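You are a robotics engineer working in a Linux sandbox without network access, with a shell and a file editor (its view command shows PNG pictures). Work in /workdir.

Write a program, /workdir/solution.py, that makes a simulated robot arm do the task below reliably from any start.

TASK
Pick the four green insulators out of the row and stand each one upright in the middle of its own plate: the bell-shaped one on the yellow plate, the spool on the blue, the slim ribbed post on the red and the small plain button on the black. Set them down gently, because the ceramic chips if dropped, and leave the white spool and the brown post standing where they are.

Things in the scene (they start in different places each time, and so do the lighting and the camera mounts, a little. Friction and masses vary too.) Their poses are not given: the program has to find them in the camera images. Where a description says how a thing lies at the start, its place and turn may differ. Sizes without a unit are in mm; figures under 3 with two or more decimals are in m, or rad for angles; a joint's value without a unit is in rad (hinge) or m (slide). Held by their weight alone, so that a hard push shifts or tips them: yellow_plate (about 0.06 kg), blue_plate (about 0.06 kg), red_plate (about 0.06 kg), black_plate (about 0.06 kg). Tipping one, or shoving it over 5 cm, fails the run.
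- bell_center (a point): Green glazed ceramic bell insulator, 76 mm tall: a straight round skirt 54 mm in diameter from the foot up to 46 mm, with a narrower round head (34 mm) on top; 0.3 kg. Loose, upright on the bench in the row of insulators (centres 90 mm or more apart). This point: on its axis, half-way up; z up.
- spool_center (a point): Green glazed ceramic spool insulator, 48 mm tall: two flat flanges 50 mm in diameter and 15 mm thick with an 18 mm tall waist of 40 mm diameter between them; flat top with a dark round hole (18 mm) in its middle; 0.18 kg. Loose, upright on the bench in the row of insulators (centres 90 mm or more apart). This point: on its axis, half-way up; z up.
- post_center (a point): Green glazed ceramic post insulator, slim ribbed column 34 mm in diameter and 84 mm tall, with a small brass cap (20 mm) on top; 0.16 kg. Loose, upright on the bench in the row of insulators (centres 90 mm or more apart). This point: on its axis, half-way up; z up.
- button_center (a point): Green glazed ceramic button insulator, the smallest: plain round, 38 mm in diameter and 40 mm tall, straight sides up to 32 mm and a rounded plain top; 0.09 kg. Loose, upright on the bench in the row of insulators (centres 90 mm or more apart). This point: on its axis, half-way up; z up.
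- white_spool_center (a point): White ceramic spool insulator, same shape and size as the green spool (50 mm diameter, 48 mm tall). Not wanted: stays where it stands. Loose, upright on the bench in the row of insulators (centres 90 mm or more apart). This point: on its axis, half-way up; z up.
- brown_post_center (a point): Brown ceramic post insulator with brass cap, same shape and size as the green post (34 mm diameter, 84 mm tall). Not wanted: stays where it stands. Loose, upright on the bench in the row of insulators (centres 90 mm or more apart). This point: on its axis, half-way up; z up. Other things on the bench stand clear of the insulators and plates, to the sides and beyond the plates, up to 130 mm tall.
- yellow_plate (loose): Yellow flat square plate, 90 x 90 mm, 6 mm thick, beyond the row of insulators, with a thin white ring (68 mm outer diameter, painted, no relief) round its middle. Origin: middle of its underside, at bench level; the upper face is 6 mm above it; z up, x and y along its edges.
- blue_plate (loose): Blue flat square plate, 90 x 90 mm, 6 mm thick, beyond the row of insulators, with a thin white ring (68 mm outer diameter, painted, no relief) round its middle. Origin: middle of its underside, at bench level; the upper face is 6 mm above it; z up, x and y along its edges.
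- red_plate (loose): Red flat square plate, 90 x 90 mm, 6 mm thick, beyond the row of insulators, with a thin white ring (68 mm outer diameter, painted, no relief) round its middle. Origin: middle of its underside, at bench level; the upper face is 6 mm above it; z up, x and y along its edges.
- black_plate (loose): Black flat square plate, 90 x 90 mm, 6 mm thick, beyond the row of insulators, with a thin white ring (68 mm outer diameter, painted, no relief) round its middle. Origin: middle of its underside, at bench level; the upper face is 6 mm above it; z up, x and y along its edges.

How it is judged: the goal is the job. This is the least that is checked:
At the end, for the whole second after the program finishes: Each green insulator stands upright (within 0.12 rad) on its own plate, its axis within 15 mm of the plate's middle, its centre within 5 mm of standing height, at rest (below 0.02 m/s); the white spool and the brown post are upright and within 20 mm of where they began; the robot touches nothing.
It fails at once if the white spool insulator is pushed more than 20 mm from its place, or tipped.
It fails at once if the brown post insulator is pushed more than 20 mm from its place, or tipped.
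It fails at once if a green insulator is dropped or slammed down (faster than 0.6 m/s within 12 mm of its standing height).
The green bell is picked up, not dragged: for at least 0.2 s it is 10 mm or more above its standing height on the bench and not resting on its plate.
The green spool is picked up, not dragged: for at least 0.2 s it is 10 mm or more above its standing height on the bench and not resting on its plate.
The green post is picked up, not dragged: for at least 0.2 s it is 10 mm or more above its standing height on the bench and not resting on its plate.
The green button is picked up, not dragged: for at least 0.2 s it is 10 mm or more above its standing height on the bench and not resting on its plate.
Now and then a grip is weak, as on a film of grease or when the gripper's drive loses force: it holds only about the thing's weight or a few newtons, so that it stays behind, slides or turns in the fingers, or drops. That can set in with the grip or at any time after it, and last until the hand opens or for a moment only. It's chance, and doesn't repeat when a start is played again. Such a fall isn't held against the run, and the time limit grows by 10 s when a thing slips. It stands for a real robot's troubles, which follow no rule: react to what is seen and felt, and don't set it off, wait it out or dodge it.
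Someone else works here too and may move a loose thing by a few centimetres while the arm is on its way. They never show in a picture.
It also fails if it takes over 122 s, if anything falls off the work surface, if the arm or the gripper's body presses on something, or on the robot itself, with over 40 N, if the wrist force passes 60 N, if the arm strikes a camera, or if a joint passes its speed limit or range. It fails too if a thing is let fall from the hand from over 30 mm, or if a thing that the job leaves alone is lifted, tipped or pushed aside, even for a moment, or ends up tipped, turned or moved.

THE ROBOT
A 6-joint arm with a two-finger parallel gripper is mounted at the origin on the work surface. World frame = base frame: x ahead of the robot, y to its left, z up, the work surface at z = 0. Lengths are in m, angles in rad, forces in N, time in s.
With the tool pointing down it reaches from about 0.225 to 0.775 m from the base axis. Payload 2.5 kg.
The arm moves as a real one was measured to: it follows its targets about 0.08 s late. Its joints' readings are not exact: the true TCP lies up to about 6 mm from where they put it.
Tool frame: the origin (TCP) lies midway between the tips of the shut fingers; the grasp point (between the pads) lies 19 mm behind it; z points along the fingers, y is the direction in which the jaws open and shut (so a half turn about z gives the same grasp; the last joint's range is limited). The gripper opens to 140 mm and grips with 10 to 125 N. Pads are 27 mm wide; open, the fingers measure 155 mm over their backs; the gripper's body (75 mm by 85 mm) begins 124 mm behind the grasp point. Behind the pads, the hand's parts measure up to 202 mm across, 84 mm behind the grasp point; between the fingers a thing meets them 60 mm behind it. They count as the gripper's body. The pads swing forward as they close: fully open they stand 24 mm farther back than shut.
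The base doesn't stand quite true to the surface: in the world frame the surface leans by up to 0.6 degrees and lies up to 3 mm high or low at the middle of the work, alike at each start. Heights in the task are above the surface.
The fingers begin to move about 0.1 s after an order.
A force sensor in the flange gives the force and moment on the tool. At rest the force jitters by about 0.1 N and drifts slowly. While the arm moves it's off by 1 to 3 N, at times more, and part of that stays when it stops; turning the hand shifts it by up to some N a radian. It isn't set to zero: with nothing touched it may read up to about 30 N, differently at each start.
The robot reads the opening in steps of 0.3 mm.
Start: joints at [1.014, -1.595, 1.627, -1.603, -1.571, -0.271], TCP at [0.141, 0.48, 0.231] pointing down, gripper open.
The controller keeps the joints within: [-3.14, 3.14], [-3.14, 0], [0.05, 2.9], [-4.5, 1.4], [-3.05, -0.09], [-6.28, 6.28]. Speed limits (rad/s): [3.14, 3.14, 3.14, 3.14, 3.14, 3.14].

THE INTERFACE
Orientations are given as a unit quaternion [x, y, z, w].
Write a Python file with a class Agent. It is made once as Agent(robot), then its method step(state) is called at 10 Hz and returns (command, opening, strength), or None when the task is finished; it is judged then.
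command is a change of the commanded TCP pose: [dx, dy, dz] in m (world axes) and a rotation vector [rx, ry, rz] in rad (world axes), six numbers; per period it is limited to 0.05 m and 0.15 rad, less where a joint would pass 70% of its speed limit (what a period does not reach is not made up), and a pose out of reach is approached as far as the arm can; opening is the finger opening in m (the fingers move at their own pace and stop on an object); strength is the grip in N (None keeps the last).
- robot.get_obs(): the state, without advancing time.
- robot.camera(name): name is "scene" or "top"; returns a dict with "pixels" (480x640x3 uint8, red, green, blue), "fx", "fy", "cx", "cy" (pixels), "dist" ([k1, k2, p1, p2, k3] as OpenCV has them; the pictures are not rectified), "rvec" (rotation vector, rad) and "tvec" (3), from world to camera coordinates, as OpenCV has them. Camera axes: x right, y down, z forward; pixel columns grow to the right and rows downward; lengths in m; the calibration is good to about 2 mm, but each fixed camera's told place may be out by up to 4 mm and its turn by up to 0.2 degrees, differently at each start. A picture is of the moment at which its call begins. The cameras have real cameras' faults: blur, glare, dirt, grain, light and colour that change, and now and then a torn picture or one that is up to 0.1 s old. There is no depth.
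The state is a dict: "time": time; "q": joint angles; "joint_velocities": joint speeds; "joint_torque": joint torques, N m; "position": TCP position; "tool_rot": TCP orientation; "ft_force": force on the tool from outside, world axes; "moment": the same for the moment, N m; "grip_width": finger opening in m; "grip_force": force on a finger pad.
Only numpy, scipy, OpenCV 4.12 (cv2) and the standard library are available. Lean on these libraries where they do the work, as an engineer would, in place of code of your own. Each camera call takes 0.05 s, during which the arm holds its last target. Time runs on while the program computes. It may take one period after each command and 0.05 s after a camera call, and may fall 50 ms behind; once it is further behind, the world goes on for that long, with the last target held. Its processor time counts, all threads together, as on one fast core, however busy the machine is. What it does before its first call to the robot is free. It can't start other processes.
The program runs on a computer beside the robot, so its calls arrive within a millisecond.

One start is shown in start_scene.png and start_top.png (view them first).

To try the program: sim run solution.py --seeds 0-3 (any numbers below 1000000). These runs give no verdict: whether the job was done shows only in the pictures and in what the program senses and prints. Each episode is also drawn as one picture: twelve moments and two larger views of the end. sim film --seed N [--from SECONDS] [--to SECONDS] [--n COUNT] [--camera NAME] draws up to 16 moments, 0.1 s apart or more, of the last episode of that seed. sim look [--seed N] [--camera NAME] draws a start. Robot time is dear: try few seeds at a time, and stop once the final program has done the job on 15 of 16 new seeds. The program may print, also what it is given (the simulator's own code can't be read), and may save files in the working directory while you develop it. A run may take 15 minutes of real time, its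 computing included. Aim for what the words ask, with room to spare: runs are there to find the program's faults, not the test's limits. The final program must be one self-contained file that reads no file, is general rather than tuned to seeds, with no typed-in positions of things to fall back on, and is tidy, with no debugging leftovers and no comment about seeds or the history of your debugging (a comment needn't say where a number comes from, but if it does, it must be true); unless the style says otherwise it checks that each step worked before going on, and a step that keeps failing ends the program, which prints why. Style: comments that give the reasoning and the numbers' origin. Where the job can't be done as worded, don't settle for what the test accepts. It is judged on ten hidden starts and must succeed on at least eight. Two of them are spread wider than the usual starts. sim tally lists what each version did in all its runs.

View /workdir/start_scene.png

View /workdir/start_top.png

```bash
cd /workdir; ls -la; sim --help; nproc; python3 -c "import cv2,scipy,numpy;print(cv2.__version__,scipy.__version__,numpy.__version__)"
```

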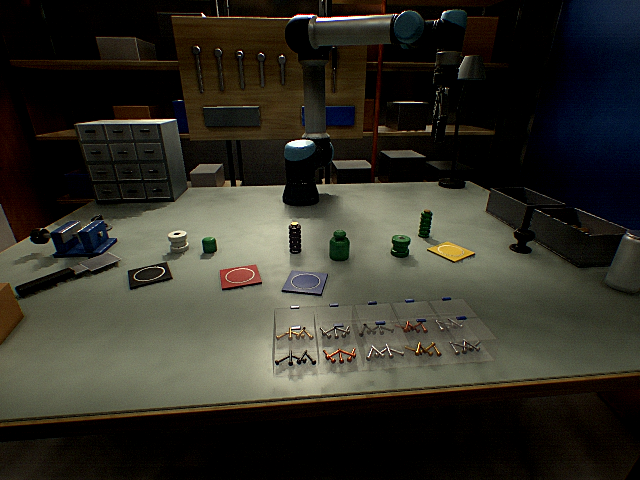

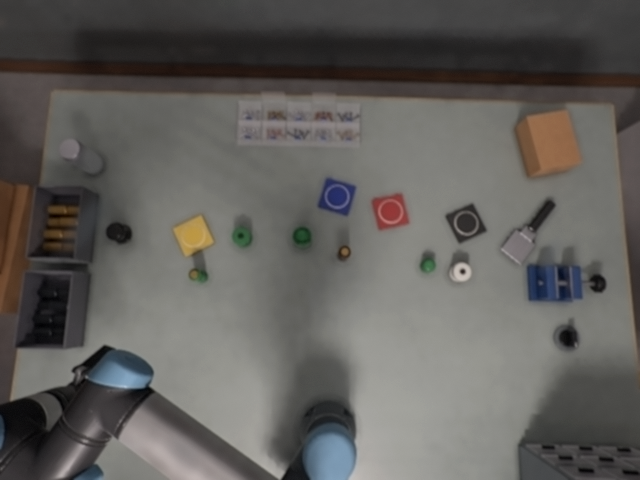

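```text
total 744
drwxr-xr-x  3 agent agent   4096 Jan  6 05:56 .
drwxr-xr-x 23 root  root    4096 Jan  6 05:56 ..
drwxr-xr-x  2 agent agent   4096 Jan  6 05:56 pics
-rw-r--r--  1 agent agent 441923 Jan  1  1970 start_scene.png
-rw-r--r--  1 agent agent 305373 Jan  1  1970 start_top.png
usage: sim [-h] {run,look,film,tally} ...

positional arguments:
  {run,look,film,tally}

options:
  -h, --help            show this help message and exit
4
4.12.0 1.16.1 2.3.5
```

```bash
cd /workdir; sim run --help; sim look --help; sim film --help; sim tally; ls pics
mkdir -p data
cat > grab.py <<'E'
import pickle,numpy as np,time,glob
class Agent:
    def __init__(s,robot): s.r=robot; s.n=0; s.d=[]
    def step(s,st):
        if s.n==0: print(st)
        s.n+=1
        for c in ('scene','top'):
            s.d.append((c,s.r.camera(c)))
        if s.n==5:
            for c,d in s.d[:2]: print(c,{k:v for k,v in d.items() if k!='pixels'})
            pickle.dump(s.d,open('/workdir/data/g%d.pkl'%int(time.time()*1000),'wb'))
            return None
        return [0]*6,0.14,None
E
sim run grab.py --seeds 0; ls data
```

```text
usage: sim run [-h] [--seeds SEEDS] [--film] program

positional arguments:
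  program

options:
  -h, --help     show this help message and exit
  --seeds SEEDS
  --film
usage: sim look [-h] [--seed SEED] [--camera CAMERA]

options:
  -h, --help       show this help message and exit
  --seed SEED
  --camera CAMERA
usage: sim film [-h] [--seed SEED] [--from START] [--to STOP] [--n N]
                [--camera CAMERA]

options:
  -h, --help       show this help message and exit
  --seed SEED
  --from START
  --to STOP
  --n N
  --camera CAMERA
no runs yet
seed 0: ran (2.2 s)
  peaks (forces smoothed over 0.04 s; joint_speed as a share of its limit): {'wrist_N': 0.02, 'joint_speed': 0.0}
  printed:
    {'time': 0.0, 'q': array([ 1.013688, -1.594512,  1.627236, -1.603488, -1.5708  , -0.271344]), 'joint_velocities': array([ 0.00083479, -0.00029389, -0.00077638, -0.00035537, -0.00047435,
            0.00013812]), 'joint_torque': array([-6.69431170e-02, -2.23098320e+01, -2.36853209e+01, -2.67266339e+00,
           -1.84104631e-02,  1.84339845e-02]), 'position': array([0.14095512, 0.47971134, 0.23118574]), 'tool_rot': array([ 8.00590677e-01,  5.99211622e-01, -1.43965666e-05,  7.57412671e-06]), 'ft_force': array([  8.97040722,  16.8856811 , -28.26084102]), 'moment': array([ 0.43755602, -0.53803579, -0.18206953]), 'grip_force': 0.0, 'grip_width': 0.140112}
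    scene {'fx': 327.9555555555555, 'fy': 327.9555555555555, 'cx': 319.5, 'cy': 239.5, 'dist': array([-0.0058,  0.0002,  0.    ,  0.    ,  0.    ]), 'rvec': array([ 1.56141391,  1.43542029, -0.92579951]), 'tvec': array([-0.06684929, -0.15253171,  1.33888583])}
    top {'fx': 425.72, 'fy': 425.72, 'cx': 319.5, 'cy': 239.5, 'dist': array([-0.05,  0.06,  0.  ,  0.  ,  0.  ]), 'rvec': array([ 2.16114305, -2.13409029,  0.15620633]), 'tvec': array([0.02376962, 0.49365446, 1.14038168])}
seed 0 drawn, picture: /workdir/pics/film_1_0.png
1 run
g1799214999132.pkl
```

```bash
cd /workdir; mv data/g*.pkl data/s0.pkl; for s in 1 2 3 4 5 6 7 8 9 10 11; do sim run grab.py --seeds $s | grep -E "ran|top \{|scene \{" | cut -c1-330; mv data/g*.pkl data/s$s.pkl; done
cat > v.py <<'E'
import pickle,cv2,numpy as np
for ci,c in enumerate(('scene','top')):
    ims=[]
    for s in range(12):
        d=pickle.load(open(f'data/s{s}.pkl','rb'))
        ims.append(d[ci][1]['pixels'][:,:,::-1])
        R=cv2.Rodrigues(d[ci][1]['rvec'])[0]; print(c,s,(-R.T@d[ci][1]['tvec']).round(3),R[2].round(3))
    cv2.imwrite(f'pics/all_{c}.png',np.vstack([np.hstack(ims[i:i+3]) for i in range(0,12,3)]))
E
python3 v.py
```

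View /workdir/pics/all_top.png

View /workdir/pics/all_scene.png

```text
seed 1: ran (2.2 s)
    scene {'fx': 327.9555555555555, 'fy': 327.9555555555555, 'cx': 319.5, 'cy': 239.5, 'dist': array([-0.0058,  0.0002,  0.    ,  0.    ,  0.    ]), 'rvec': array([ 1.59447131,  1.45967953, -0.93693065]), 'tvec': array([-0.06028254, -0.18357803,  1.31940669])}
    top {'fx': 425.72, 'fy': 425.72, 'cx': 319.5, 'cy': 239.5, 'dist': array([-0.05,  0.06,  0.  ,  0.  ,  0.  ]), 'rvec': array([ 2.17531636, -2.13987411,  0.1908528 ]), 'tvec': array([0.01081921, 0.49810053, 1.12241184])}
seed 2: ran (2.2 s)
    scene {'fx': 327.9555555555555, 'fy': 327.9555555555555, 'cx': 319.5, 'cy': 239.5, 'dist': array([-0.0058,  0.0002,  0.    ,  0.    ,  0.    ]), 'rvec': array([ 1.54375429,  1.43992004, -0.92727024]), 'tvec': array([-0.08252195, -0.13334421,  1.312628  ])}
    top {'fx': 425.72, 'fy': 425.72, 'cx': 319.5, 'cy': 239.5, 'dist': array([-0.05,  0.06,  0.  ,  0.  ,  0.  ]), 'rvec': array([ 2.13572374, -2.13452487,  0.12081451]), 'tvec': array([0.05528854, 0.48584574, 1.12346187])}
seed 3: ran (2.2 s)
    scene {'fx': 327.9555555555555, 'fy': 327.9555555555555, 'cx': 319.5, 'cy': 239.5, 'dist': array([-0.0058,  0.0002,  0.    ,  0.    ,  0.    ]), 'rvec': array([ 1.53635645,  1.44409713, -0.96381846]), 'tvec': array([-0.04917012, -0.12297446,  1.33112625])}
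    top {'fx': 425.72, 'fy': 425.72, 'cx': 319.5, 'cy': 239.5, 'dist': array([-0.05,  0.06,  0.  ,  0.  ,  0.  ]), 'rvec': array([ 2.18241678, -2.15079214,  0.10662663]), 'tvec': array([0.01856589, 0.47506425, 1.17238736])}
seed 4: ran (2.2 s)
    scene {'fx': 327.9555555555555, 'fy': 327.9555555555555, 'cx': 319.5, 'cy': 239.5, 'dist': array([-0.0058,  0.0002,  0.    ,  0.    ,  0.    ]), 'rvec': array([ 1.4998028 ,  1.4258676 , -0.96212255]), 'tvec': array([-0.05439069, -0.09591589,  1.35376733])}
    top {'fx': 425.72, 'fy': 425.72, 'cx': 319.5, 'cy': 239.5, 'dist': array([-0.05,  0.06,  0.  ,  0.  ,  0.  ]), 'rvec': array([ 2.11931528, -2.17496562,  0.15425575]), 'tvec': array([0.0325758 , 0.51117277, 1.14607663])}
seed 5: ran (2.2 s)
    scene {'fx': 327.9555555555555, 'fy': 327.9555555555555, 'cx': 319.5, 'cy': 239.5, 'dist': array([-0.0058,  0.0002,  0.    ,  0.    ,  0.    ]), 'rvec': array([ 1.53409348,  1.43683943, -0.96198371]), 'tvec': array([-0.05366302, -0.12429258,  1.3517929 ])}
    top {'fx': 425.72, 'fy': 425.72, 'cx': 319.5, 'cy': 239.5, 'dist': array([-0.05,  0.06,  0.  ,  0.  ,  0.  ]), 'rvec': array([ 2.15070876, -2.16145764,  0.15329618]), 'tvec': array([0.0226264 , 0.48851002, 1.15989279])}
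seed 6: ran (2.2 s)
    scene {'fx': 327.9555555555555, 'fy': 327.9555555555555, 'cx': 319.5, 'cy': 239.5, 'dist': array([-0.0058,  0.0002,  0.    ,  0.    ,  0.    ]), 'rvec': array([ 1.53892081,  1.46580207, -0.93573479]), 'tvec': array([-0.05758346, -0.15024675,  1.34205135])}
    top {'fx': 425.72, 'fy': 425.72, 'cx': 319.5, 'cy': 239.5, 'dist': array([-0.05,  0.06,  0.  ,  0.  ,  0.  ]), 'rvec': array([ 2.16330609, -2.12299909,  0.18822148]), 'tvec': array([0.01148475, 0.50855637, 1.11270624])}
seed 7: ran (2.2 s)
    scene {'fx': 327.9555555555555, 'fy': 327.9555555555555, 'cx': 319.5, 'cy': 239.5, 'dist': array([-0.0058,  0.0002,  0.    ,  0.    ,  0.    ]), 'rvec': array([ 1.58360838,  1.41072281, -0.95265446]), 'tvec': array([-0.0702153 , -0.15214494,  1.30811656])}
    top {'fx': 425.72, 'fy': 425.72, 'cx': 319.5, 'cy': 239.5, 'dist': array([-0.05,  0.06,  0.  ,  0.  ,  0.  ]), 'rvec': array([ 2.16224193, -2.10292614,  0.15682095]), 'tvec': array([0.03417297, 0.49789976, 1.12566548])}
seed 8: ran (2.2 s)
    scene {'fx': 327.9555555555555, 'fy': 327.9555555555555, 'cx': 319.5, 'cy': 239.5, 'dist': array([-0.0058,  0.0002,  0.    ,  0.    ,  0.    ]), 'rvec': array([ 1.52923121,  1.47435266, -0.96199537]), 'tvec': array([-0.03936447, -0.14682028,  1.33670601])}
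    top {'fx': 425.72, 'fy': 425.72, 'cx': 319.5, 'cy': 239.5, 'dist': array([-0.05,  0.06,  0.  ,  0.  ,  0.  ]), 'rvec': array([ 2.17874815, -2.12935093,  0.16487203]), 'tvec': array([0.02191796, 0.49376322, 1.15805198])}
seed 9: ran (2.2 s)
    scene {'fx': 327.9555555555555, 'fy': 327.9555555555555, 'cx': 319.5, 'cy': 239.5, 'dist': array([-0.0058,  0.0002,  0.    ,  0.    ,  0.    ]), 'rvec': array([ 1.5558756 ,  1.42285986, -0.91751557]), 'tvec': array([-0.09971224, -0.12589567,  1.31401646])}
    top {'fx': 425.72, 'fy': 425.72, 'cx': 319.5, 'cy': 239.5, 'dist': array([-0.05,  0.06,  0.  ,  0.  ,  0.  ]), 'rvec': array([ 2.15733671, -2.12130616,  0.14006226]), 'tvec': array([0.03422779, 0.50956597, 1.13644263])}
seed 10: ran (2.2 s)
    scene {'fx': 327.9555555555555, 'fy': 327.9555555555555, 'cx': 319.5, 'cy': 239.5, 'dist': array([-0.0058,  0.0002,  0.    ,  0.    ,  0.    ]), 'rvec': array([ 1.51101376,  1.45142926, -0.93872911]), 'tvec': array([-0.04934946, -0.14418867,  1.34403499])}
    top {'fx': 425.72, 'fy': 425.72, 'cx': 319.5, 'cy': 239.5, 'dist': array([-0.05,  0.06,  0.  ,  0.  ,  0.  ]), 'rvec': array([ 2.09753725, -2.16411707,  0.12648176]), 'tvec': array([0.07203814, 0.49407997, 1.14129364])}
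seed 11: ran (2.2 s)
    scene {'fx': 327.9555555555555, 'fy': 327.9555555555555, 'cx': 319.5, 'cy': 239.5, 'dist': array([-0.0058,  0.0002,  0.    ,  0.    ,  0.    ]), 'rvec': array([ 1.59735634,  1.43405708, -0.91674285]), 'tvec': array([-0.09158277, -0.1666803 ,  1.32123   ])}
    top {'fx': 425.72, 'fy': 425.72, 'cx': 319.5, 'cy': 239.5, 'dist': array([-0.05,  0.06,  0.  ,  0.  ,  0.  ]), 'rvec': array([ 2.15314612, -2.16109716,  0.10616372]), 'tvec': array([0.0501316 , 0.47218172, 1.16996143])}
scene 0 [ 1.285 -0.046  0.408] [-0.909  0.081 -0.408]
scene 1 [ 1.269 -0.026  0.41 ] [-0.898  0.058 -0.437]
scene 2 [ 1.258 -0.022  0.404] [-0.913  0.077 -0.4  ]
scene 3 [ 1.275 -0.022  0.405] [-0.92   0.051 -0.39 ]
scene 4 [ 1.298 -0.031  0.397] [-0.931  0.062 -0.359]
scene 5 [ 1.296 -0.026  0.405] [-0.921  0.056 -0.385]
scene 6 [ 1.287 -0.02   0.413] [-0.911  0.056 -0.409]
scene 7 [ 1.261 -0.041  0.384] [-0.912  0.078 -0.402]
scene 8 [ 1.283 -0.008  0.403] [-0.915  0.034 -0.402]
scene 9 [ 1.258 -0.027  0.412] [-0.911  0.094 -0.401]
scene 10 [ 1.296 -0.035  0.386] [-0.921  0.063 -0.385]
scene 11 [ 1.268 -0.032  0.417] [-0.898  0.086 -0.43 ]
top 0 [0.325 0.031 1.199] [ 0.143 -0.001 -0.99 ]
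top 1 [0.327 0.051 1.183] [ 0.148 -0.027 -0.989]
top 2 [0.323 0.023 1.182] [ 0.141  0.028 -0.99 ]
top 3 [0.352 0.019 1.215] [ 0.102  0.005 -0.995]
top 4 [0.343 0.022 1.207] [ 0.143 -0.002 -0.99 ]
top 5 [0.33  0.031 1.214] [ 0.133 -0.009 -0.991]
top 6 [0.322 0.035 1.18 ] [ 0.161 -0.012 -0.987]
top 7 [0.312 0.031 1.191] [ 0.158  0.015 -0.987]
top 8 [0.326 0.046 1.215] [ 0.14  -0.011 -0.99 ]
top 9 [0.339 0.024 1.199] [ 0.144  0.016 -0.989]
top 10 [0.322 0.025 1.203] [ 0.148  0.027 -0.989]
top 11 [0.338 0.032 1.216] [ 0.112  0.014 -0.994]
```

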